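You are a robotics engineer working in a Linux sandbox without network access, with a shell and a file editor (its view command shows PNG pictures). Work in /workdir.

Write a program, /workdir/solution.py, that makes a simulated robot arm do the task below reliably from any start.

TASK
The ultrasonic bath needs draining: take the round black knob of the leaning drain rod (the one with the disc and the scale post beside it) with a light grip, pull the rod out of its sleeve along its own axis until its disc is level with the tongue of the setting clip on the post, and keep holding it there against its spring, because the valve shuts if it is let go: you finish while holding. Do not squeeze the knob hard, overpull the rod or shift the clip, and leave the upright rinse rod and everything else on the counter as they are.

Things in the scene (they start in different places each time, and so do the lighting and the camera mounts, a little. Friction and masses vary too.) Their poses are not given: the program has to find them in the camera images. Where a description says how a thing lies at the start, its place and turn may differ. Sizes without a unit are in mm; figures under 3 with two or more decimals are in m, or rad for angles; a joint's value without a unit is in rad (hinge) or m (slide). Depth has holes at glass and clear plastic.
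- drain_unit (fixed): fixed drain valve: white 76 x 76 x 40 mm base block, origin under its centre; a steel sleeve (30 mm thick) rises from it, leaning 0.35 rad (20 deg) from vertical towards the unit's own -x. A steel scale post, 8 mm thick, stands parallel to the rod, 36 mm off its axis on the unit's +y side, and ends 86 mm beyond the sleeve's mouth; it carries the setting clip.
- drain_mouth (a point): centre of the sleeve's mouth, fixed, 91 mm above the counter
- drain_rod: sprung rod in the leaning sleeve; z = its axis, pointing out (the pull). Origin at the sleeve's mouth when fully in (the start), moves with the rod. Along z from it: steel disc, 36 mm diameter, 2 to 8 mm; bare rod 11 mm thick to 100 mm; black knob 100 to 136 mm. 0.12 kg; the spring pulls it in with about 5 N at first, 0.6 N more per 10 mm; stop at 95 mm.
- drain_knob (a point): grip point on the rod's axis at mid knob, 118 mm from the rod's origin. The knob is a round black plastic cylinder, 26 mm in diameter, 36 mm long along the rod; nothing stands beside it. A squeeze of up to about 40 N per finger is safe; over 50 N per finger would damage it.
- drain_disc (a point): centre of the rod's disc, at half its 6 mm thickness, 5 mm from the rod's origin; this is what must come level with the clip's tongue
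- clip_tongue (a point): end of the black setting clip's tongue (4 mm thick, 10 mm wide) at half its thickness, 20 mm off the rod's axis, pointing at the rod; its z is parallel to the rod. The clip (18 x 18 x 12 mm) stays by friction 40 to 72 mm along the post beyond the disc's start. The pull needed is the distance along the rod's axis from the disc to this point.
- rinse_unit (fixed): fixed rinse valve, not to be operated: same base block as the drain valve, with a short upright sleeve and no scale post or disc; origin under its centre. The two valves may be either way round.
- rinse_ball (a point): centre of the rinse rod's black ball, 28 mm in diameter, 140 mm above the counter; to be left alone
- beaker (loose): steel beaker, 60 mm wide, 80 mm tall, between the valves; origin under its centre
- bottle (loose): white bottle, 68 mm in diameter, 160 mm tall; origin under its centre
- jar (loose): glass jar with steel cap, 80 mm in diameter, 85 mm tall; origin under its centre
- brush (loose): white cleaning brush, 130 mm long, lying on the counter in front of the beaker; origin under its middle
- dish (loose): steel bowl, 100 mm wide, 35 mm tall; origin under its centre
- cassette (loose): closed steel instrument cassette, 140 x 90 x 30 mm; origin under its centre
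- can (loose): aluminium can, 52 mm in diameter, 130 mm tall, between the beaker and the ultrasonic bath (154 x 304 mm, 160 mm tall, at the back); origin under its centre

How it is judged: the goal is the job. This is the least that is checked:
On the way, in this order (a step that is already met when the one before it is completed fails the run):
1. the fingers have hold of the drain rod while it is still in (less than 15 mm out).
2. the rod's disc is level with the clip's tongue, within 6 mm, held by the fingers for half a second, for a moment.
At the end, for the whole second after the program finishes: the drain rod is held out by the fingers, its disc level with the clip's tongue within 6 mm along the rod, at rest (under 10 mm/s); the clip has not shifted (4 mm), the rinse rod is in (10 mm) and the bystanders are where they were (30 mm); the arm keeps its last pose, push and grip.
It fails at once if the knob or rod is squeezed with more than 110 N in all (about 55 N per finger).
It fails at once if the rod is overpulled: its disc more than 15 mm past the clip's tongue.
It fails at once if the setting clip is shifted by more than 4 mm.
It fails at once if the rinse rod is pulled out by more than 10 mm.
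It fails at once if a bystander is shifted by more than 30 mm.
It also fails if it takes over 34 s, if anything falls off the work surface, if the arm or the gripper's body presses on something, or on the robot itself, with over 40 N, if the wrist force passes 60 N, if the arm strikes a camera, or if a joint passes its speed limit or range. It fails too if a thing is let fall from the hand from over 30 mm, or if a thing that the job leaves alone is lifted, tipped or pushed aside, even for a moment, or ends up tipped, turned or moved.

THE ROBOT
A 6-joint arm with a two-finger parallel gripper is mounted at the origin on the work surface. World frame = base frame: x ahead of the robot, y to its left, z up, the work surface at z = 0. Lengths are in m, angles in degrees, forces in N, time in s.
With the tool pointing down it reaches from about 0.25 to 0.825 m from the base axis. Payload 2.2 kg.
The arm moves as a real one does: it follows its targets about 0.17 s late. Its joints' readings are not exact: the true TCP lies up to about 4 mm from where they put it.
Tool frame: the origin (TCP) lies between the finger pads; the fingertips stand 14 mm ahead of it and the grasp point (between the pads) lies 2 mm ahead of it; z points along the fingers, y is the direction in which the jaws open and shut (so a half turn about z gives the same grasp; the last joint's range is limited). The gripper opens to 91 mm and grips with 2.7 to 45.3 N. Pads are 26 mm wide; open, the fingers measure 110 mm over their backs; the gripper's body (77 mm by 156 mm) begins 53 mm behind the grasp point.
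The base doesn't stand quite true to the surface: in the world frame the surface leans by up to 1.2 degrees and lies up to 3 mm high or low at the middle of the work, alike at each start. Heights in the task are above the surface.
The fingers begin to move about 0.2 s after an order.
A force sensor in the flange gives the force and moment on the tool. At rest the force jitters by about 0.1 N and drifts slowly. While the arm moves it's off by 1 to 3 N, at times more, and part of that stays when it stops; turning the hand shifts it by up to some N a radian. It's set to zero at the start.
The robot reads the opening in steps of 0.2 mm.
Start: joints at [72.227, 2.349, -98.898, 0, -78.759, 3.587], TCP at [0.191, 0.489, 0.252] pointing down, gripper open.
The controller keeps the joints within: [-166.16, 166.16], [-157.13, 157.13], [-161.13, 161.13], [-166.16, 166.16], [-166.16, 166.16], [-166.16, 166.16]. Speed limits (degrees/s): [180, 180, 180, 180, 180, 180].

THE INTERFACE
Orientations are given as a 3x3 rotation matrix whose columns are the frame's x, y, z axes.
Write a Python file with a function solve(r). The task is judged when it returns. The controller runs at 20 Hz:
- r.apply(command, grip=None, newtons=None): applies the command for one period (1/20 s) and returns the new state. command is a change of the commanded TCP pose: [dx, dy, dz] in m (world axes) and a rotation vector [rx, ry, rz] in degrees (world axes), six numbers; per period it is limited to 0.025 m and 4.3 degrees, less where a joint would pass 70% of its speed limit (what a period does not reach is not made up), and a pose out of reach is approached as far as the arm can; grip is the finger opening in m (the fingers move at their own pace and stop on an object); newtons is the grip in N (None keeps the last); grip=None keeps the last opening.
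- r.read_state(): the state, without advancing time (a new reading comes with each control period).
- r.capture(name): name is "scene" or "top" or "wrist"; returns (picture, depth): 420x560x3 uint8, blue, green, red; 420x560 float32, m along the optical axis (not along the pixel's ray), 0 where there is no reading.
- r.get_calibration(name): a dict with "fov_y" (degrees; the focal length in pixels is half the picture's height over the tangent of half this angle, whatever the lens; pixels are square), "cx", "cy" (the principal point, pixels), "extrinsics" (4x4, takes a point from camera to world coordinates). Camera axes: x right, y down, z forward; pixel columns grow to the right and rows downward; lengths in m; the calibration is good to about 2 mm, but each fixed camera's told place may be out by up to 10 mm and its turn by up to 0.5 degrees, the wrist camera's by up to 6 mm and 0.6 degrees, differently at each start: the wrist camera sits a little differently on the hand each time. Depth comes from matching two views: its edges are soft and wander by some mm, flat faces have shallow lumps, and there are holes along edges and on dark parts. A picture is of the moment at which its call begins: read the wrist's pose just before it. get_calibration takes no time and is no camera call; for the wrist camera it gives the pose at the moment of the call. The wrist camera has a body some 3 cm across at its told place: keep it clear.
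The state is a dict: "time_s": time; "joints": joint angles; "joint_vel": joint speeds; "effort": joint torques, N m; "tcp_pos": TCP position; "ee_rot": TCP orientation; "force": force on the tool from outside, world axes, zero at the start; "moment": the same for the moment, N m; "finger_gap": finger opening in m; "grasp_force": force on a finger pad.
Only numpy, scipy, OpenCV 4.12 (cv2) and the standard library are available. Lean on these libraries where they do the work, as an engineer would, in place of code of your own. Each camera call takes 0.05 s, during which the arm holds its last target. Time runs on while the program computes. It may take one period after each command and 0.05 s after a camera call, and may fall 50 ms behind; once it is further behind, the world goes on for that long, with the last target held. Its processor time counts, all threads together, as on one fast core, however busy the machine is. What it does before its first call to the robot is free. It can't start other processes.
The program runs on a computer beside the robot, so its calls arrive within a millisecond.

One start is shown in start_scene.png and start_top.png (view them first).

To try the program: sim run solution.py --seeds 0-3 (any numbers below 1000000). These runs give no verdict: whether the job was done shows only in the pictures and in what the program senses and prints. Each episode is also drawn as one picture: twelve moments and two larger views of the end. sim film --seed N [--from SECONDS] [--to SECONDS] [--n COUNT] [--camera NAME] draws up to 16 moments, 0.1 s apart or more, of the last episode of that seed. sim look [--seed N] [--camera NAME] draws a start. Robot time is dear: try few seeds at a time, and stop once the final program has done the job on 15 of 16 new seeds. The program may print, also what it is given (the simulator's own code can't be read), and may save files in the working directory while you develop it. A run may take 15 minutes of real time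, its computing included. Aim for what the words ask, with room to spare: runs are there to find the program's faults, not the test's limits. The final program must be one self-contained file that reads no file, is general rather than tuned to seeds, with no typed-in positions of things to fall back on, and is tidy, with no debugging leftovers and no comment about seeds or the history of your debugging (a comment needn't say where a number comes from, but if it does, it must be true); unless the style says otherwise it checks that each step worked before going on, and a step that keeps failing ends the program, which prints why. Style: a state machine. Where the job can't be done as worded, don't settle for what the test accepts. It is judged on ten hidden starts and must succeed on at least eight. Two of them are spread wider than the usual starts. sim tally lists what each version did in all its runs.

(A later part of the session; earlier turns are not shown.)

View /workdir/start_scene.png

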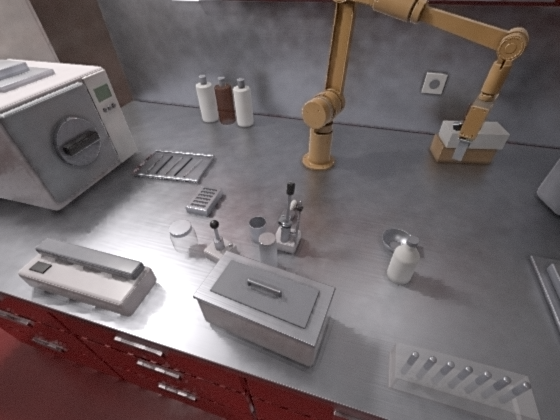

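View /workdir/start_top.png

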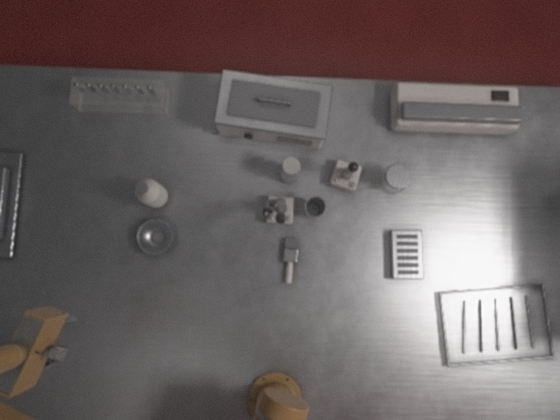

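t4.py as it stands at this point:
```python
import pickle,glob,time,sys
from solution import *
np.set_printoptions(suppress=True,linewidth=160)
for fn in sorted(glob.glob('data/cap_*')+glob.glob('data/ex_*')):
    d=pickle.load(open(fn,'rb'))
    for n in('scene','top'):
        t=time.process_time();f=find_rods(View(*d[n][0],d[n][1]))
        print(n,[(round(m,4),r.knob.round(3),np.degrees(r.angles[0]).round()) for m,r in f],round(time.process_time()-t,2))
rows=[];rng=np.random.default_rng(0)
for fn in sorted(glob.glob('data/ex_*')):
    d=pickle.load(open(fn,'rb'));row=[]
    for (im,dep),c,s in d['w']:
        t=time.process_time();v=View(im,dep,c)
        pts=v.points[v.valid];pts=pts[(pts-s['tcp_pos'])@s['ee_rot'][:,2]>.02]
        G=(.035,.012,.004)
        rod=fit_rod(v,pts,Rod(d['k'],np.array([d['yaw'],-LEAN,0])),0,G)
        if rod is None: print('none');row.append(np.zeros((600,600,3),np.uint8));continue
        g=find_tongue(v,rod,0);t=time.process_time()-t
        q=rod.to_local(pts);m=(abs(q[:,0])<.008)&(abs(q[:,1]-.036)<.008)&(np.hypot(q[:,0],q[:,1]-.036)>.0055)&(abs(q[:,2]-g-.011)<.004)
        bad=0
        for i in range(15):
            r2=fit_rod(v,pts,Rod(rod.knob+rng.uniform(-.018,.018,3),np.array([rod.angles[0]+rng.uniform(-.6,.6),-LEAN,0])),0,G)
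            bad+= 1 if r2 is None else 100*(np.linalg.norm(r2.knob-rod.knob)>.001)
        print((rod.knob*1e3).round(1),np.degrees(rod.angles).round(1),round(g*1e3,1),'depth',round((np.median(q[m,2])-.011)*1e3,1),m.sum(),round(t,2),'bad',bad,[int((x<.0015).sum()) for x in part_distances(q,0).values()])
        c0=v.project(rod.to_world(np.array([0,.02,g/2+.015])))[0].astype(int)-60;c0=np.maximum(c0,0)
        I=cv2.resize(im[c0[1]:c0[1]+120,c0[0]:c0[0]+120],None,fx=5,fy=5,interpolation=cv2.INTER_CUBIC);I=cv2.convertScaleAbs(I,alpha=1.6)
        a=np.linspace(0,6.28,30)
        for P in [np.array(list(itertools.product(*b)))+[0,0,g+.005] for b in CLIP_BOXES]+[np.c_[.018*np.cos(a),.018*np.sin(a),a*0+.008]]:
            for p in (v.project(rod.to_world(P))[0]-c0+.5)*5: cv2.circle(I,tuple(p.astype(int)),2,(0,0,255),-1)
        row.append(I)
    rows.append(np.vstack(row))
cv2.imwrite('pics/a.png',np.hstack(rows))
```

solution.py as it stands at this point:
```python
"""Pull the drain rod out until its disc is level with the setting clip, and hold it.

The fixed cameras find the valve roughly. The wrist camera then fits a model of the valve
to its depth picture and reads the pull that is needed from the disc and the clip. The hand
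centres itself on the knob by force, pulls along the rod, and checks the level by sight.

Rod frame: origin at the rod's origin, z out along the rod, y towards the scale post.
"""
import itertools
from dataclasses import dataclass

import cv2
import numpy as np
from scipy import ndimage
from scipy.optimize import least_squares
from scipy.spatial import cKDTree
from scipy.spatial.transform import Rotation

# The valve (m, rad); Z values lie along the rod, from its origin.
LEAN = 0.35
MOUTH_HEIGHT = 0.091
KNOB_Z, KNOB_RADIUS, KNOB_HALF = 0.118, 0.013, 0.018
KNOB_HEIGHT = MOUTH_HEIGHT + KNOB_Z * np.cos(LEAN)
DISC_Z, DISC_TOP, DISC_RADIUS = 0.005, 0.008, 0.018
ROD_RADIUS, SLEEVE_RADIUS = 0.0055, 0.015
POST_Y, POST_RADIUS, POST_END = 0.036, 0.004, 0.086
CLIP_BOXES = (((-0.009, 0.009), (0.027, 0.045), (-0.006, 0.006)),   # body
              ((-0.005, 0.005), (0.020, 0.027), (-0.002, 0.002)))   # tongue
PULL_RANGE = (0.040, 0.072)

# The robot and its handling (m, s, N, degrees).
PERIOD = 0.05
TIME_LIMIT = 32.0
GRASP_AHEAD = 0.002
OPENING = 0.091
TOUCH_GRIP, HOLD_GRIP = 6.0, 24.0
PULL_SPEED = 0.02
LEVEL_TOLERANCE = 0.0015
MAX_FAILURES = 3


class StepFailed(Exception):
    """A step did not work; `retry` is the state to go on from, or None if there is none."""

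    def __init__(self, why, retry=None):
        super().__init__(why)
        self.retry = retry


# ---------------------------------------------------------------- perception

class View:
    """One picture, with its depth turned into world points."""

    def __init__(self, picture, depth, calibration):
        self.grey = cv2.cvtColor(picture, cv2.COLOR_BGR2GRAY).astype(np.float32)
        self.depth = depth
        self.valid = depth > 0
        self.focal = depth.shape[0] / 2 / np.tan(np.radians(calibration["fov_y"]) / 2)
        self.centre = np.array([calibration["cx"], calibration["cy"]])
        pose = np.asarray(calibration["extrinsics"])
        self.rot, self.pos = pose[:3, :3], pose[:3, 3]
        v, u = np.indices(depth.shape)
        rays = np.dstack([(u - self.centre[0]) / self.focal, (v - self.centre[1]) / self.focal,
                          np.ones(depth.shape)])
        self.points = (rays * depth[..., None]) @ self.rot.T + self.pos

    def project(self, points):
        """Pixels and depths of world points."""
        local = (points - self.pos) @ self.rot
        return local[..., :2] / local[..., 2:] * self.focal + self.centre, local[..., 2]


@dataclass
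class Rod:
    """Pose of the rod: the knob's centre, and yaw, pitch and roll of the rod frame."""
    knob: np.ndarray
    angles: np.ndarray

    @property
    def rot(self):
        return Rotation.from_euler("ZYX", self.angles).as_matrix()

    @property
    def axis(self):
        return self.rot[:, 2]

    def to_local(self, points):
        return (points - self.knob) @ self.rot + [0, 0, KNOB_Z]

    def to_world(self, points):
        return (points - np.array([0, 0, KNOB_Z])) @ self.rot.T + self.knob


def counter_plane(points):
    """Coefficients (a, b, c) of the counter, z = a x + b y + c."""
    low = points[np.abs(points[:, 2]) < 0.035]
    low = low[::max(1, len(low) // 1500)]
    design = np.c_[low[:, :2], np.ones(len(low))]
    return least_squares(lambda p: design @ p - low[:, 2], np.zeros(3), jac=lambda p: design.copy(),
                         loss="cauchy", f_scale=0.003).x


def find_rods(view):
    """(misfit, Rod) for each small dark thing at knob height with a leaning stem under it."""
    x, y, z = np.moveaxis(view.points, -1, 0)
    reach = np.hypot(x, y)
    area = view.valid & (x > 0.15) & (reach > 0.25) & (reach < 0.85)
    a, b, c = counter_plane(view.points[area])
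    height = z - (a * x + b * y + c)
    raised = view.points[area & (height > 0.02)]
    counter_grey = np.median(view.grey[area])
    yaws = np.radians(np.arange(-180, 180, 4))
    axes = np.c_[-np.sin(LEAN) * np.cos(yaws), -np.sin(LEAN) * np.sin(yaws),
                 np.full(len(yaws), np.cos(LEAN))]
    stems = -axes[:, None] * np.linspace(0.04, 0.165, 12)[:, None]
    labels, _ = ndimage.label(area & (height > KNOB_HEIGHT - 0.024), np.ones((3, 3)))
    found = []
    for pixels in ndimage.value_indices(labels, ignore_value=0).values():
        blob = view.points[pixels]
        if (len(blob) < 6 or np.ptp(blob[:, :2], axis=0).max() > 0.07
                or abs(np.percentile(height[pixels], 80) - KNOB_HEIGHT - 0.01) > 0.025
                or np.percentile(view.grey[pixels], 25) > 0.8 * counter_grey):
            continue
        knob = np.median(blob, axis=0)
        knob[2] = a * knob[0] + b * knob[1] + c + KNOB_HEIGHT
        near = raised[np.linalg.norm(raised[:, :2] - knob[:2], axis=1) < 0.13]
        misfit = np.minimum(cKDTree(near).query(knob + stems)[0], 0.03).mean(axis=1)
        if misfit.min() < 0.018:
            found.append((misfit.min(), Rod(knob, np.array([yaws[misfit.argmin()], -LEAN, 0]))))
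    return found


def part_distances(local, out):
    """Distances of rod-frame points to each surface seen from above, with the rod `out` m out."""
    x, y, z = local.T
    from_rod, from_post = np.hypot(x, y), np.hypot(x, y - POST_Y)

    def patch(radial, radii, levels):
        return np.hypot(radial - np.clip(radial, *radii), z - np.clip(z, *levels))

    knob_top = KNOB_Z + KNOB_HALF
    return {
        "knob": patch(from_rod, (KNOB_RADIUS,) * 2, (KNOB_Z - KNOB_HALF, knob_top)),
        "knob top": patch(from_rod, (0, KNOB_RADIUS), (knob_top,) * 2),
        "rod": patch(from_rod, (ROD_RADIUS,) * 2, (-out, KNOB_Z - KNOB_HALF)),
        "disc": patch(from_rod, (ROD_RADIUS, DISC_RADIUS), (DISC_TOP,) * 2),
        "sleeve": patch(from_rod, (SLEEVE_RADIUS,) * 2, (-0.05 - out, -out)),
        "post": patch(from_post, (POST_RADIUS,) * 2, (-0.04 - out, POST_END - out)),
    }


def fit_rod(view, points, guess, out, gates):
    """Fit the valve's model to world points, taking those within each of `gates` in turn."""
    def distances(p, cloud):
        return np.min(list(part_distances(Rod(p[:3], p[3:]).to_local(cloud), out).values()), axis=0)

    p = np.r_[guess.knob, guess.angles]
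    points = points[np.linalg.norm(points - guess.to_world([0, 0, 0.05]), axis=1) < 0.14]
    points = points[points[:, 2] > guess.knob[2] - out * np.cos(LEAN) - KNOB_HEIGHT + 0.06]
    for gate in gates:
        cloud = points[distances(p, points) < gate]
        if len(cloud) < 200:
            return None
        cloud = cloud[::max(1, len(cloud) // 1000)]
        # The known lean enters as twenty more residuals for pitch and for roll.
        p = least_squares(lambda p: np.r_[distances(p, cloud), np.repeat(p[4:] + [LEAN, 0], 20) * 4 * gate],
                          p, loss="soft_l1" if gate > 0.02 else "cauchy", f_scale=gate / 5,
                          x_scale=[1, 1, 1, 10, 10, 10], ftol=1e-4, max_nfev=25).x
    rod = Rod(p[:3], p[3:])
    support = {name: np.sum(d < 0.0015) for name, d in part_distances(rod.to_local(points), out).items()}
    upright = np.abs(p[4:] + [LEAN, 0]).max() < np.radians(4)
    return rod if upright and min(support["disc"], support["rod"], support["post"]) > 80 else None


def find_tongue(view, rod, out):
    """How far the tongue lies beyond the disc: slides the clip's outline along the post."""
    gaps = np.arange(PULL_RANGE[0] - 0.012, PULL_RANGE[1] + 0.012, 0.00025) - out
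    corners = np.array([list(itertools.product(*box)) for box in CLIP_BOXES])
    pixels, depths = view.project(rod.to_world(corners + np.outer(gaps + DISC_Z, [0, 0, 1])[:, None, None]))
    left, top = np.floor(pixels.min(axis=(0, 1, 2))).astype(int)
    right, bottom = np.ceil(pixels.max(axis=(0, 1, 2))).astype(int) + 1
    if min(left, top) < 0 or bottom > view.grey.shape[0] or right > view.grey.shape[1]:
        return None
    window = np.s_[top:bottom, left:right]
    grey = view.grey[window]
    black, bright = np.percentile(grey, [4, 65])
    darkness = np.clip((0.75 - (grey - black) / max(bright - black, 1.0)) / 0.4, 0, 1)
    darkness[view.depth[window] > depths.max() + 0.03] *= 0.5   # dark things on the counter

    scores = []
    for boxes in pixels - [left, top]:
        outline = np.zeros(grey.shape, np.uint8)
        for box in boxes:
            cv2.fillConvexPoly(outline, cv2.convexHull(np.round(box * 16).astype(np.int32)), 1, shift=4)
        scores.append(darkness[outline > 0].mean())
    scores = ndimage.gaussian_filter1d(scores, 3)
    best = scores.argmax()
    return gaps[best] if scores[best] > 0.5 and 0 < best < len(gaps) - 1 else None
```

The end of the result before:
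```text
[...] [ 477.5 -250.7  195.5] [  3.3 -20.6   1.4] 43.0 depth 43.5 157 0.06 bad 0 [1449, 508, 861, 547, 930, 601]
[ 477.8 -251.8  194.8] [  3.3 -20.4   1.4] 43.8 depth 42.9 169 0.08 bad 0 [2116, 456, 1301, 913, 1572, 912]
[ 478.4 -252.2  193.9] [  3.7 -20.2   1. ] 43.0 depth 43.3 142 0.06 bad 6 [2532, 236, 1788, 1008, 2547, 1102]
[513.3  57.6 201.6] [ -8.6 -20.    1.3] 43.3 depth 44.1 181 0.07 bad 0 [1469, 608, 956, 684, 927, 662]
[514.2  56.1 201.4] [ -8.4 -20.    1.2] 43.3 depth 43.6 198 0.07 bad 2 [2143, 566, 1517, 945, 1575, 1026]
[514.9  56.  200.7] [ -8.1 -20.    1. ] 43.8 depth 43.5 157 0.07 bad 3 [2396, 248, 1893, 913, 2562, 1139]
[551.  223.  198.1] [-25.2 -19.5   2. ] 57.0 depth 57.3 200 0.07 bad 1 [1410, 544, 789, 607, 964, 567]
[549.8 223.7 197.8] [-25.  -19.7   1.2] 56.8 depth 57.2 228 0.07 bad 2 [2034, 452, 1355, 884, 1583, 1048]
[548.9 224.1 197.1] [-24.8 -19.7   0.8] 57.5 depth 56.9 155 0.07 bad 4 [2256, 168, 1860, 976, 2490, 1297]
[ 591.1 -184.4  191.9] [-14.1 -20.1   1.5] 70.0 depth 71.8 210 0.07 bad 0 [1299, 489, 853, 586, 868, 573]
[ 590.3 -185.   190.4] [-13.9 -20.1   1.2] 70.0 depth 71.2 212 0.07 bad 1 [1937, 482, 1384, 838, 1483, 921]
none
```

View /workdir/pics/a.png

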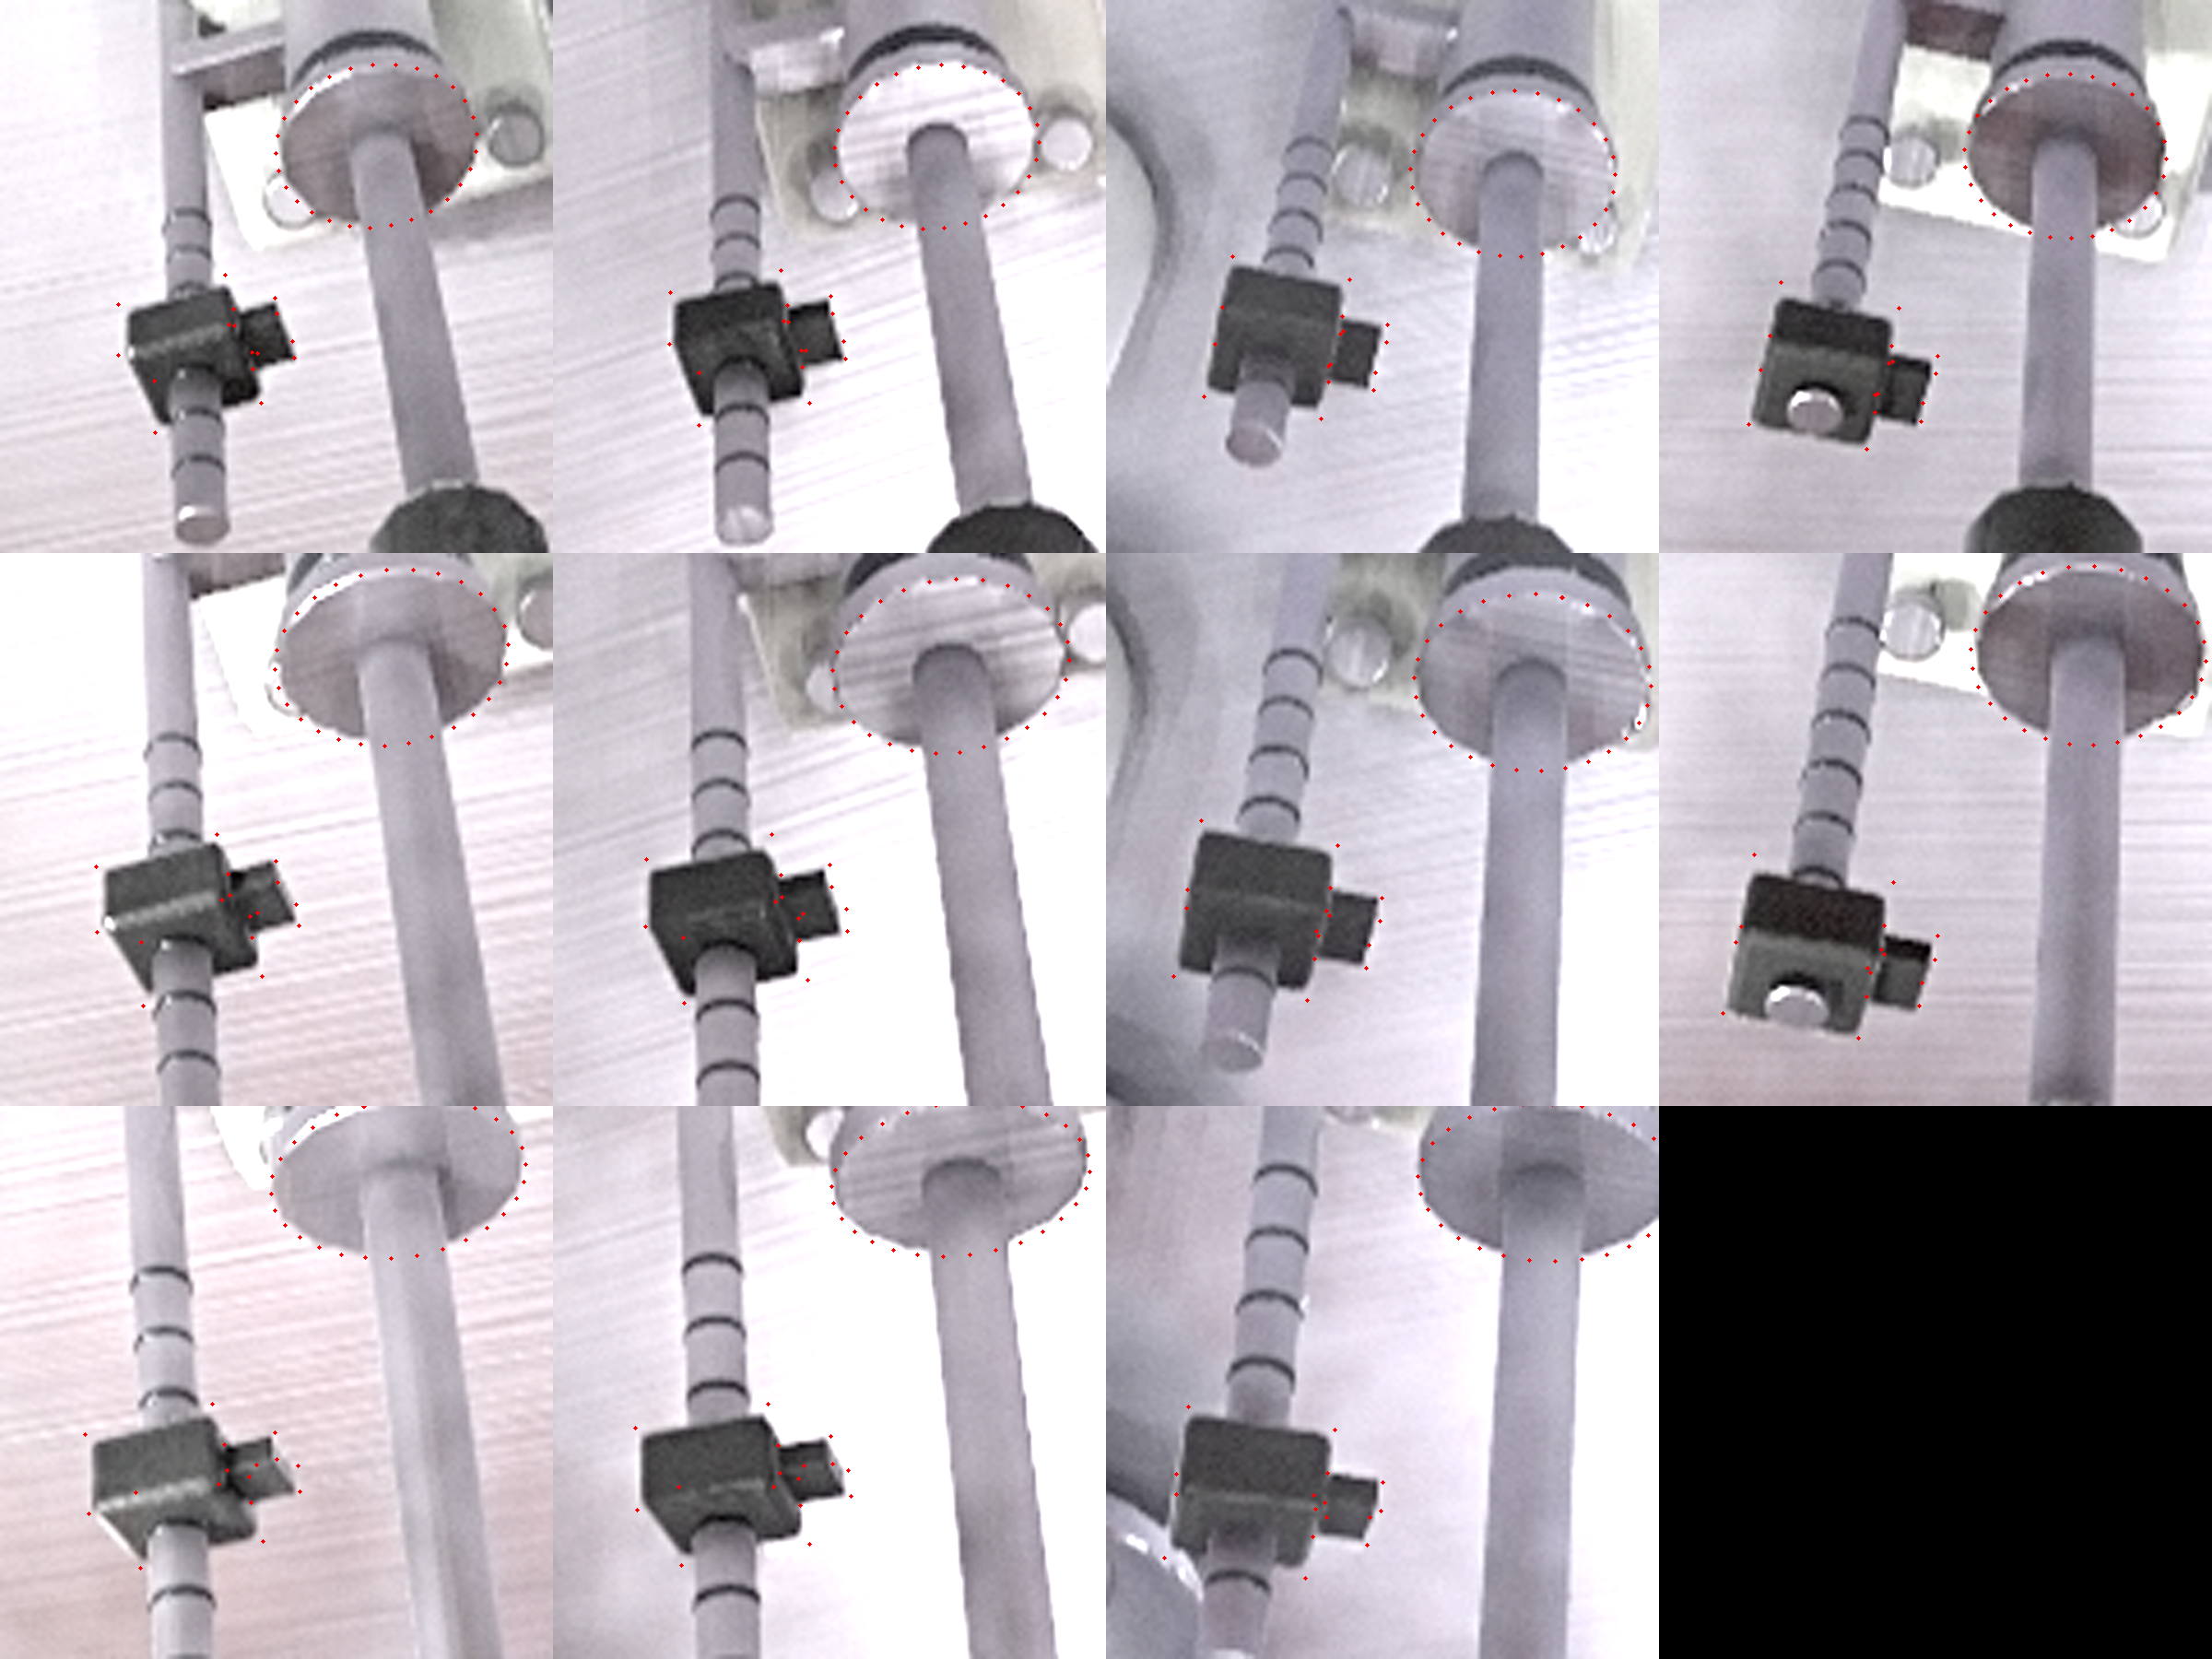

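```bash
cd /workdir; python3 - <<'E'
s=open('solution.py').read()
s=s.replace('''    scores = []
    for boxes in pixels - [left, top]:
        outline = np.zeros(grey.shape, np.uint8)
        for box in boxes:
            cv2.fillConvexPoly(outline, cv2.convexHull(np.round(box * 16).astype(np.int32)), 1, shift=4)
''','''    scores = []
    for gap, boxes in zip(gaps, pixels):
        post = [(x, POST_Y + y, z) for x, y, z in itertools.product(
            (-POST_RADIUS, POST_RADIUS), (-POST_RADIUS, POST_RADIUS),
            (gap + DISC_Z + CLIP_BOXES[0][2][1], POST_END - out))]
        outline = np.zeros(grey.shape, np.uint8)
        # The post above the clip hides a part of it.
        for shape, value in zip([*boxes, view.project(rod.to_world(post))[0]], (1, 1, 0)):
            hull = cv2.convexHull(np.round((shape - [left, top]) * 16).astype(np.int32))
            cv2.fillConvexPoly(outline, hull, value, shift=4)
''')
s+='''

def measure(view, state, guess, out, gates):
    """(Rod, distance from disc to tongue) from a wrist view, or None."""
    points = view.points[view.valid]
    points = points[(points - state["tcp_pos"]) @ state["ee_rot"][:, 2] > 0.02]   # not the hand
    for along, turn in ((0, 0), (0.008, 0), (-0.008, 0), (0, 0.5), (0, -0.5)):
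        start = Rod(guess.knob + along * guess.axis, guess.angles + [turn, 0, 0])
        rod = fit_rod(points, start, out, gates)
        gap = find_tongue(view, rod, out) if rod else None
        if gap is not None:
            return rod, gap
    return None


# ---------------------------------------------------------------- motion

class Arm:
    """The robot, with moves in free space and compliant moves while holding."""

    def __init__(self, robot):
        self.robot = robot
        self.state = robot.read_state()
        self.force_zero = np.zeros(3)

    @property
    def pos(self):
        return self.state["tcp_pos"]

    @property
    def rot(self):
        return self.state["ee_rot"]

    @property
    def force(self):
        return self.state["force"] - self.force_zero

    def step(self, shift=(0, 0, 0), turn=(0, 0, 0), grip=None, newtons=None):
        self.state = self.robot.apply(np.r_[shift, turn], grip, newtons)

    def wait(self, seconds):
        for _ in range(round(seconds / PERIOD)):
            self.step()

    def tare(self):
        readings = []
        for _ in range(4):
            self.step()
            readings.append(self.state["force"])
        self.force_zero = np.mean(readings, axis=0)

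    def view(self, camera):
        calibration = self.robot.get_calibration(camera)
        return View(*self.robot.capture(camera), calibration)

    def move(self, goal, rot, speed, via=(), guard=None):
        """Move smoothly to a pose, along the Bezier curve shaped by the `via` points.

        Returns whether it arrived; stops short if the force passes `guard`.
        """
        curve = BPoly(np.array([self.pos, *via, goal])[:, None], [0, 1])
        turn = Rotation.from_matrix(rot @ self.rot.T).as_rotvec(degrees=True)
        pace = np.linalg.norm(curve.derivative()(np.linspace(0.2, 0.8, 7)), axis=1).max()
        seconds = 1.5 * max(pace / speed, np.linalg.norm(turn) / TURN_SPEED) + 0.2
        t = np.linspace(0, 1, int(seconds / PERIOD) + 2)
        progress = t * t * (3 - 2 * t)
        for shift, share in zip(np.diff(curve(progress), axis=0), np.diff(progress)):
            self.step(shift, turn * share)
            if guard and np.linalg.norm(self.force) > guard:
                self.wait(SETTLE)
                return False
        self.wait(SETTLE)
        return np.linalg.norm(goal - self.pos) < 0.004

    def side_force(self, axis):
        return self.force - axis * (self.force @ axis)

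    def comply(self, axis, along=0.0):
        """One period: go `along` the axis and give way to force across it."""
        side = self.side_force(axis)
        size = np.linalg.norm(side)
        give = min(COMPLIANCE * max(size - FORCE_DEADBAND, 0), 0.0004)
        self.step(axis * along + side / max(size, 1e-6) * give)


def hand_rotation(rod):
    """Jaws across the rod, camera on the side the rod leans away from.

    The hand tips against the lean so the camera sees disc and clip from the side,
    but less so at long reach.
    """
    tip = np.interp(np.hypot(*rod.knob[:2]), [0.66, 0.74], np.radians([15, 0]))
    return (rod.rot @ Rotation.from_euler("Y", LEAN + tip).as_matrix()) * [1, -1, -1]


# ---------------------------------------------------------------- the job

class DrainJob:
    """State machine: each state is a method that returns the next one, or None when done."""

    def __init__(self, robot):
        self.arm = Arm(robot)
        self.rod = None          # the rod when fully in
        self.target = None       # how far the hand has to travel from `grasp_pos`
        self.grasp_pos = None
        self.grip = HOLD_GRIP
        self.ruled_out = []

    def run(self):
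        state, failures = self.survey, Counter()
        while state:
            if self.arm.state["time_s"] > TIME_LIMIT:
                print(f"Stopped before '{state.__name__}': out of time.")
                return
            try:
                state = state()
            except StepFailed as failure:
                failures[state] += 1
                print(f"'{state.__name__}' failed: {failure}.")
                if failures[state] >= MAX_FAILURES:
                    print("Stopped: this step keeps failing.")
                    return
                state = failure.retry

    @property
    def travel(self):
        return (self.arm.pos - self.grasp_pos) @ self.rod.axis

    def holding(self):
        state = self.arm.state
        return abs(state["finger_gap"] - 2 * KNOB_RADIUS) < 0.004 and state["grasp_force"] > 0.5 * self.grip

    def survey(self):
        """Find the valve in the fixed cameras."""
        found = [hit for camera in ("top", "scene") for hit in find_rods(self.arm.view(camera))]
        if not found:
            raise StepFailed("no leaning rod with a black knob in sight", self.survey)

        def rank(hit):
            misfit, rod = hit
            return sum(np.allclose(rod.knob, other.knob, atol=0.03) for other in self.ruled_out), misfit

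        self.rod = min(found, key=rank)[1]
        return self.travel_to_valve

    def viewpoint(self):
        rot = hand_rotation(self.rod)
        return self.rod.knob + rot @ VIEW_OFFSET, rot

    def travel_to_valve(self):
        """Go over everything on the counter to where the wrist camera sees the valve."""
        goal, rot = self.viewpoint()
        via = [np.r_[end[:2], TRAVEL_HEIGHT] for end in (self.arm.pos, goal)]
        if not self.arm.move(goal + [0, 0, 0.02], rot, 0.35, via):
            raise StepFailed("the viewpoint was not reached", self.travel_to_valve)
        return self.aim

    def aim(self):
        """Take a first close look and line the hand up with the valve."""
        seen = measure(self.arm.view("wrist"), self.arm.state, self.rod, 0, ROUGH_GATES)
        if seen is None:
            self.ruled_out.append(self.rod)
            raise StepFailed("no rod with disc, post and clip here", self.survey)
        self.rod, self.target = seen
        if not self.arm.move(*self.viewpoint(), 0.15):
            raise StepFailed("the viewpoint was not reached", self.aim)
        return self.read_clip

    def read_clip(self):
        """Measure the rod's pose and the pull again; the two looks must agree."""
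        seen = measure(self.arm.view("wrist"), self.arm.state, self.rod, 0, FINE_GATES)
        if seen is None or abs(seen[1] - self.target) > 0.004:
            raise StepFailed("the second look does not confirm the first", self.aim)
        self.rod, self.target = seen
        print(f"The clip asks for a pull of {self.target * 1000:.1f} mm.")
        return self.approach

    def approach(self):
        """Bring the open fingers round the knob."""
        rot = hand_rotation(self.rod)
        goal = self.rod.knob - GRASP_AHEAD * rot[:, 2]
        self.arm.tare()
        if not self.arm.move(goal, rot, 0.09, [goal + 0.04 * self.rod.axis], guard=12):
            raise StepFailed("the hand did not get to the knob", self.back_off)
        return self.grasp

    def grasp(self):
        """Touch the knob softly, centre the hand on it, then take the holding grip."""
        arm = self.arm
        arm.tare()
        arm.step(grip=0.0, newtons=TOUCH_GRIP)
        centred = 0
        for _ in range(round(4.0 / PERIOD)):
            arm.comply(self.rod.axis)
            closed = arm.state["finger_gap"] < 2 * KNOB_RADIUS + 0.0015
            easy = np.linalg.norm(arm.side_force(self.rod.axis)) < FORCE_DEADBAND + 1
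            centred = centred + 1 if closed and easy else 0
            if centred >= 4:
                break
        arm.step(grip=0.0, newtons=self.grip)
        for _ in range(10):
            arm.comply(self.rod.axis)
        if not self.holding():
            raise StepFailed("the knob is not between the pads", self.back_off)
        self.grasp_pos = arm.pos.copy()
        return self.pull

    def slide(self, distance):
        """Move along the rod; returns False if the hold is lost or the rod jams."""
        t = np.linspace(0, 1, int(1.5 * abs(distance) / PULL_SPEED / PERIOD) + 5)
        for along in np.r_[np.diff(t * t * (3 - 2 * t)) * distance, np.zeros(round(SETTLE / PERIOD))]:
            self.arm.comply(self.rod.axis, along)
            if not self.holding() or np.linalg.norm(self.arm.force) > JAM_FORCE:
                return False
        return True

    def pull(self):
        if not self.slide(self.target - self.travel):
            raise StepFailed("the knob slipped or the rod jammed", self.let_in)
        return self.check_level

    def check_level(self):
        """See disc and tongue in one picture, and trim the pull if they are not level."""
        if -self.arm.force @ self.rod.axis < 2.5:
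            raise StepFailed("the spring's pull is not felt", self.let_in)
        guess = Rod(self.rod.knob + self.arm.pos - self.grasp_pos, self.rod.angles)
        gaps = []
        for _ in range(3):
            seen = measure(self.arm.view("wrist"), self.arm.state, guess, self.travel, FINE_GATES)
            self.arm.step()
            if seen:
                gaps.append(seen[1])
        if len(gaps) < 2 or np.ptp(gaps) > 0.003:
            raise StepFailed("disc and tongue are not seen clearly", self.check_level)
        gap = np.median(gaps)
        if abs(gap) > LEVEL_TOLERANCE:
            self.target = self.travel + gap
            raise StepFailed(f"the disc is {gap * 1000:+.1f} mm short of the tongue", self.pull)
        print(f"The disc is level with the tongue ({-gap * 1000:+.1f} mm).")
        return self.hold

    def hold(self):
        """Stand still, make sure that the hold lasts, and finish holding."""
        self.arm.wait(1.0)
        tension = -self.arm.force @ self.rod.axis
        if not self.holding() or tension < 2.5:
            raise StepFailed("the knob slipped", self.let_in)
        print(f"Done: holding against {tension:.1f} N with a grip of {self.arm.state['grasp_force']:.0f} N.")
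        return None

    def let_in(self):
        """Guide the rod back into its sleeve before a new, firmer try."""
        self.arm.wait(SETTLE)
        self.slide(-self.travel)
        self.grip = FIRM_GRIP
        return self.back_off

    def back_off(self):
        """Open the hand and return to the viewpoint."""
        self.arm.step(grip=OPENING)
        self.arm.wait(0.8)
        goal, rot = self.viewpoint()
        if not self.arm.move(goal, rot, 0.12, [self.arm.pos + 0.04 * self.rod.axis]):
            raise StepFailed("the viewpoint was not reached", self.back_off)
        return self.aim


def solve(r):
    DrainJob(r).run()
'''
s=s.replace("def fit_rod(view, points","def fit_rod(points")
s=s.replace("import itertools\n","import itertools\nfrom collections import Counter\n").replace("from scipy.optimize","from scipy.interpolate import BPoly\nfrom scipy.optimize")
s=s.replace('''PULL_SPEED = 0.02
''','''FIRM_GRIP = 34.0
PULL_SPEED = 0.035
TURN_SPEED = 70.0
SETTLE = 0.4
TRAVEL_HEIGHT = 0.36
VIEW_OFFSET = np.array([0.03, 0.0, -0.06])   # TCP from the knob, tool axes
FORCE_DEADBAND = 1.5
COMPLIANCE = 2e-5                            # m per period and N
JAM_FORCE = 30.0
ROUGH_GATES, FINE_GATES = (0.035, 0.012, 0.004), (0.012, 0.004)
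''')
s=s.replace('''the state to go on from, or None if there is none."""

    def __init__(self, why, retry=None):''','''the state to go on from."""

    def __init__(self, why, retry):''')
open('solution.py','w').write(s)
E
cat > mkdbg.py <<'E'
s=open('solution.py').read()
s+='''
import pickle
_solve=solve; _measure=measure
LOG={'s':[],'m':[],'cap':[]}
def measure(view,state,guess,out,gates):
    res=_measure(view,state,guess,out,gates)
    LOG['m'].append((len(LOG['cap'])-1,state,(guess.knob,guess.angles),out,gates,res and (res[0].knob,res[0].angles,res[1])))
    print('  t',round(state['time_s'],2),'out',round(out*1e3,1),res and ((res[0].knob*1e3).round(1),np.degrees(res[0].angles).round(1),round(res[1]*1e3,1)))
    return res
class W:
    def __init__(s,r): s.r=r
    def __getattr__(s,n): return getattr(s.r,n)
    def apply(s,*a):
        x=s.r.apply(*a);LOG['s'].append(x);return x
    def capture(s,n):
        c=s.r.get_calibration(n);x=s.r.capture(n);LOG['cap'].append((n,x,c));return x
def solve(r):
    w=W(r);j=DrainJob(w);j.run()
    if j.rod is not None:
        LOG['rot']=j.rod.rot
        F=np.array([x['force']-j.arm.force_zero for x in LOG['s'][-100:]])@j.rod.rot
        print('  end F',F[-1].round(1),'maxside',np.hypot(F[:,0],F[:,1]).max().round(1),'maxgrip',round(max(x['grasp_force'] for x in LOG['s']),1),'j',j.arm.state['joints'].round())
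    j.arm.wait(1.0)
    if j.grasp_pos is not None: measure(j.arm.view('wrist'),j.arm.state,Rod(j.rod.knob+j.arm.pos-j.grasp_pos,j.rod.angles),j.travel,FINE_GATES)
    w.capture('scene')
    pickle.dump(LOG,open('/workdir/data/run_%d.pkl'%(j.rod.knob[0]*1e4 if j.rod else 0),'wb'))
'''
open('dbg.py','w').write(s)
E
python3 mkdbg.py; sim run dbg.py --seeds 0-1
cat > t5.py <<'E'
import pickle,sys,numpy as np
np.set_printoptions(suppress=True,linewidth=160)
for fn in sys.argv[1:]:
    L=pickle.load(open(fn,'rb'));R=L['rot'];S=L['s']
    i=next(i for i,s in enumerate(S) if s['finger_gap']<.088)-6
    for s in S[i:i+50:2]+S[i+50::5]: print(round(s['time_s'],2),((s['tcp_pos']-S[i]['tcp_pos'])@R*1e3).round(1),((s['force']-S[i]['force'])@R).round(1),round(s['finger_gap']*1e3,1),round(s['grasp_force'],1))
E
python3 t5.py data/run_*
```

```text
seed 0: ran (20.55 s)
  peaks (forces smoothed over 0.04 s; joint_speed as a share of its limit): {'wrist_N': 18.68, 'joint_speed': 0.22}
  printed:
      t 5.1 out 0.0 (array([633. ,  41.2, 199.9]), array([-28.3, -19.8,   0.9]), np.float64(69.5))
      t 6.1 out 0.0 (array([633. ,  39.9, 199.6]), array([-29.1, -19.6,   1.4]), np.float64(69.8))
    The clip asks for a pull of 69.8 mm.
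      t 16.85 out 69.3 (array([609.9,  48.4, 264.8]), array([-24.1, -21.4,   0.5]), np.float64(-0.8))
      t 16.95 out 69.8 (array([610.1,  49.3, 265.4]), array([-23.9, -21.4,  -0.8]), np.float64(-0.6))
      t 17.05 out 70.1 (array([609.3,  48.7, 265.3]), array([-22.9, -21.8,  -0.3]), np.float64(-1.4))
    The disc is level with the tongue (+0.8 mm).
    Done: holding against 11.7 N with a grip of 24 N.
      end F [-10.7  -6.3 -11.7] maxside 15.1 maxgrip 24.0 j [  4.  25. -71.   9. -97.  32.]
      t 19.15 out 70.2 (array([609.3,  49. , 265.3]), array([-23.3, -21.8,  -0.4]), np.float64(-1.5))
seed 1: ran (19.05 s)
  peaks (forces smoothed over 0.04 s; joint_speed as a share of its limit): {'wrist_N': 15.25, 'joint_speed': 0.22}
  printed:
      t 5.1 out 0.0 (array([ 549.6, -110.2,  196.7]), array([ 24.7, -20.6,   1. ]), np.float64(41.5))
      t 6.2 out 0.0 (array([ 550.3, -109.6,  196.7]), array([ 24.5, -20.7,   1. ]), np.float64(41.3))
    The clip asks for a pull of 41.3 mm.
      t 15.35 out 41.7 (array([ 537.9, -116.1,  236.2]), array([ 24.6, -20.3,   0.8]), np.float64(-1.0))
      t 15.45 out 42.0 (array([ 537.7, -116.6,  236.4]), array([ 24.3, -20.4,   1.1]), np.float64(-1.0))
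      t 15.55 out 42.1 (array([ 537.6, -116.4,  236.5]), array([ 24.6, -20.4,   0.9]), np.float64(-1.1))
    The disc is level with the tongue (+1.0 mm).
    Done: holding against 9.7 N with a grip of 24 N.
      end F [-7.7  4.8 -9.7] maxside 9.7 maxgrip 24.1 j [ -6.  16. -87.  -6. -90. -30.]
      t 17.65 out 42.2 (array([ 537.6, -116.7,  236.5]), array([ 24.7, -20.4,   1. ]), np.float64(-1.4))
seed 0 drawn, picture: /workdir/pics/film_10_0.png
seed 1 drawn, picture: /workdir/pics/film_10_1.png
2 run
8.75 [0. 0. 0.] [0. 0. 0.] 91.3 0.0
8.85 [ 0.2  0.3 -0.1] [-0.1  0.2 -0. ] 91.3 0.0
8.95 [ 0.3  0.4 -0.1] [-0.3  0.3 -0. ] 91.3 0.0
9.05 [ 0.3  0.5 -0.2] [-0.3  0.2 -0.1] 84.4 0.0
9.15 [ 0.3  0.5 -0.2] [ 0.   0.1 -0. ] 73.9 0.0
9.25 [ 0.4  0.5 -0.2] [ 0.   0.2 -0.1] 62.8 0.0
9.35 [ 0.3  0.5 -0.2] [-0.4 -0.   0. ] 51.7 0.0
9.45 [ 0.3  0.5 -0.2] [-0.3  0.   0.3] 40.6 0.0
9.55 [ 0.4 -0.1 -0.2] [ -1.4 -11.   -1.8] 29.7 6.1
9.65 [ 0.4 -1.6 -0.3] [ -2.6 -11.5   0.1] 26.7 6.0
9.75 [ 0.4 -1.6 -0.3] [ -2.3 -11.6   0.8] 26.7 6.0
9.85 [ 0.4 -1.6 -0.3] [ -2.7 -11.5   0.7] 26.7 6.0
9.95 [ 0.4 -1.8 -0.3] [ -0.9 -11.7   1.8] 26.5 6.0
10.05 [ 0.3 -1.9 -0.3] [  1.7 -11.5   3.1] 26.1 6.0
10.15 [ 0.3 -2.  -0.4] [  2.9 -10.9   4.4] 25.9 6.0
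10.25 [ 0.3 -2.  -0.4] [  3.8 -10.2   6.2] 25.9 6.0
10.35 [ 0.2 -2.  -0.4] [ 4.5 -9.3  8.6] 25.9 6.0
10.45 [ 0.2 -2.1 -0.4] [ 6.  -8.2 10.6] 25.9 6.0
10.55 [ 0.2 -2.1 -0.5] [ 5.1 -7.2 11.2] 25.9 6.0
10.65 [ 0.2 -2.1 -0.6] [ 3.5 -5.1 12.1] 25.9 6.0
10.75 [ 0.2 -2.1 -0.9] [ 3.  -4.4 12.1] 25.9 6.0
10.85 [ 0.2 -2.2 -1.1] [ 2.4 -3.4 12.4] 25.9 6.0
10.95 [ 0.2 -2.2 -1.3] [ 2.1 -2.8 12.9] 25.9 6.0
11.05 [ 0.2 -2.2 -1.3] [ 1.7 -2.5 13. ] 25.9 6.0
11.15 [ 0.2 -2.2 -1.3] [ 1.3 -2.6 12.7] 25.9 6.0
11.25 [ 0.2 -2.2 -1.3] [ 1.3 -2.6 13.1] 25.9 6.0
11.5 [ 0.2 -2.2 -1.4] [ 1.5 -2.5 13. ] 25.9 6.0
11.75 [ 0.2 -2.2 -1.4] [ 1.9 -2.3 13.5] 25.9 6.0
12.0 [ 0.2 -2.2 -1.4] [ 0.9 -3.2 12.2] 25.9 6.0
12.25 [ 0.2 -2.2 -1.4] [ 0.9 -2.2 13.1] 25.9 6.0
12.5 [ 0.2 -2.2 -1.4] [ 1.7 -1.1 13.6] 25.7 24.0
12.75 [ 0.2 -2.2 -1.4] [ 1.5 -1.1 14.1] 25.7 24.0
13.0 [ 0.2 -2.2 -1.4] [ 1.7 -1.3 14.2] 25.7 24.0
13.25 [ 0.2 -2.2 -1.3] [ 0.5 -1.3 11.1] 25.7 24.0
13.5 [ 0.1 -2.2 -1.3] [ 3.2 -1.4  4.2] 25.7 24.0
13.75 [ 0.1 -2.3  1.4] [ 4.1 -0.9 -7.4] 25.7 24.0
14.0 [ 0.2 -2.4  8.4] [ 2.7 -1.3 -8. ] 25.7 24.1
14.25 [ 0.3 -2.5 18.5] [ 0.5  0.6 -7.1] 25.7 24.1
14.5 [ 0.4 -2.7 29.2] [ -4.8   7.4 -10.1] 25.7 24.1
14.75 [ 0.5 -2.7 35.1] [-3.7  4.4 -9.9] 25.7 24.1
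15.0 [ 0.5 -2.8 38.9] [-4.8  4.4 -9.4] 25.7 24.1
15.25 [ 0.5 -2.8 40.1] [ -6.6   4.8 -10. ] 25.7 24.1
15.65 [ 0.6 -2.8 40.8] [-8.1  4.9 -9.9] 25.7 24.1
15.9 [ 0.6 -2.8 40.8] [-7.9  4.9 -9.7] 25.7 24.1
16.15 [ 0.6 -2.8 40.8] [-7.8  5.  -9.9] 25.7 24.1
16.4 [ 0.6 -2.8 40.8] [-8.1  4.7 -9.9] 25.7 24.1
16.65 [ 0.6 -2.8 40.8] [-8.   5.  -9.8] 25.7 24.1
16.9 [ 0.6 -2.8 40.8] [-8.   5.  -9.8] 25.7 24.1
17.15 [ 0.6 -2.8 40.8] [-8.   4.9 -9.9] 25.7 24.1
17.4 [ 0.6 -2.8 40.8] [-8.2  5.  -9.5] 25.7 24.1
17.65 [ 0.6 -2.8 40.8] [-8.4  4.9 -9.8] 25.7 24.1
8.7 [0. 0. 0.] [0. 0. 0.] 91.3 0.0
8.8 [ 0.1 -0.2 -0.1] [ 0.1  0.2 -0.2] 91.3 0.0
8.9 [ 0.2 -0.3 -0.1] [-0.4  0.1 -0.2] 91.3 0.0
9.0 [ 0.2 -0.4 -0.1] [-0.2  0.1 -0.1] 84.4 0.0
9.1 [ 0.2 -0.4 -0.1] [-0.4  0.3  0. ] 73.9 0.0
9.2 [ 0.2 -0.4 -0.1] [-0.2  0.  -0.2] 62.8 0.0
9.3 [ 0.2 -0.4 -0.1] [-0.1 -0.  -0.1] 51.7 0.0
9.4 [ 0.2 -0.4 -0.1] [ 0.1  0.1 -0.2] 40.6 0.0
9.5 [ 0.2 -0.4 -0.1] [-0.4 -0.1 -0.2] 29.5 0.0
9.6 [ 0.2  1.1 -0.2] [1.4 3.  2.4] 26.1 6.0
9.7 [ 0.2  1.1 -0.2] [1.  2.8 2.2] 26.1 6.0
9.8 [ 0.2  1.1 -0.2] [0.9 2.9 1.8] 26.1 6.0
9.9 [ 0.2  1.1 -0.2] [0.9 2.7 2. ] 26.1 6.0
10.0 [ 0.1  1.1 -0.2] [1.4 2.5 2. ] 26.1 6.0
10.1 [ 0.2  1.1 -0.2] [0.5 3.9 2.5] 26.1 6.0
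10.2 [ 0.2  1.  -0.2] [-0.1  4.9  2.6] 26.1 6.0
10.3 [ 0.1  1.  -0.2] [1.9 5.6 5.1] 26.1 6.0
10.4 [ 0.1  1.  -0.2] [1.7 5.8 5. ] 26.1 6.0
10.5 [ 0.1  1.  -0.2] [1.8 6.  5.2] 26.1 6.0
10.6 [ 0.1  1.  -0.2] [2.2 6.1 5.3] 26.1 6.0
10.7 [ 0.1  1.  -0.3] [3.9 6.5 7.8] 26.1 6.0
10.8 [ 0.1  1.  -0.3] [3.7 6.3 8.7] 26.1 6.0
10.9 [ 0.1  1.  -0.3] [5.1 7.2 9.8] 26.1 6.0
11.0 [ 0.   1.  -0.3] [ 5.5  7.1 10.7] 26.1 6.0
11.1 [-0.1  1.  -0.6] [ 5.2  6.6 10.1] 26.1 6.0
11.2 [-0.1  1.  -0.7] [3.8 6.8 9.1] 26.1 6.0
11.45 [-0.1  1.  -0.7] [2.2 5.9 9.8] 25.9 6.0
11.7 [-0.   1.  -0.7] [1.5 5.3 9.9] 25.9 6.0
11.95 [-0.   1.1 -0.7] [ 1.2  5.2 10. ] 25.9 6.0
12.2 [-0.   1.1 -0.8] [ 1.5  3.8 10.5] 25.9 6.0
12.45 [-0.   1.1 -0.8] [ 0.7  3.3 10.9] 25.9 6.0
12.7 [-0.   1.1 -0.8] [ 0.2  3.2 11.1] 25.9 6.0
12.95 [-0.   1.1 -0.8] [ 0.3  1.9 11.4] 25.7 24.0
13.2 [-0.   1.1 -0.8] [ 0.5  2.1 11.7] 25.7 24.0
13.45 [-0.   1.1 -0.8] [ 0.1  1.7 11.5] 25.7 24.0
13.7 [-0.   1.1 -0.7] [1.9 3.1 8.7] 25.7 24.0
13.95 [-0.1  1.1 -0.7] [3.2 3.5 2.4] 25.7 24.0
14.2 [-0.1  1.1  0.5] [ 5.7  4.5 -7.2] 25.7 24.0
14.45 [-0.   1.2  6.9] [ 3.9  3.1 -8.1] 25.7 24.0
14.7 [ 0.   1.2 14.1] [ 2.9  3.3 -9. ] 25.7 24.0
14.95 [ 0.1  1.2 22. ] [ 2.1  2.7 -9.2] 25.7 24.0
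15.2 [ 0.1  1.3 29.9] [ 2.   2.  -8.8] 25.7 24.0
15.45 [ 0.2  1.3 37.6] [ 1.3  3.3 -9.7] 25.7 24.0
15.7 [ 0.3  1.5 49.7] [ -5.6  -3.2 -10.1] 25.7 24.0
15.95 [ 0.4  1.5 57.8] [ -8.3  -5.  -10.8] 25.7 24.0
16.2 [ 0.4  1.5 62.8] [ -7.3  -5.4 -11.7] 25.7 24.0
16.45 [ 0.4  1.5 66.1] [ -8.5  -5.3 -11.3] 25.7 24.0
16.7 [ 0.5  1.5 67.7] [-11.   -5.4 -11.6] 25.7 24.0
17.05 [ 0.5  1.6 69.4] [-12.9  -8.  -11.7] 25.7 24.0
17.35 [ 0.5  1.5 69.4] [-10.9  -6.4 -11.9] 25.7 24.0
17.6 [ 0.5  1.5 69.4] [-10.9  -6.8 -11.9] 25.7 24.0
17.85 [ 0.5  1.5 69.4] [-11.4  -6.5 -12.2] 25.7 24.0
18.1 [ 0.5  1.5 69.4] [-10.8  -6.6 -12. ] 25.7 24.0
18.35 [ 0.5  1.5 69.4] [-11.1  -6.6 -11.9] 25.7 24.0
18.6 [ 0.5  1.5 69.4] [-11.2  -6.7 -11.3] 25.7 24.0
18.85 [ 0.5  1.5 69.4] [-10.8  -6.7 -11.7] 25.7 24.0
19.1 [ 0.5  1.5 69.4] [-10.8  -6.4 -11.9] 25.7 24.0
```

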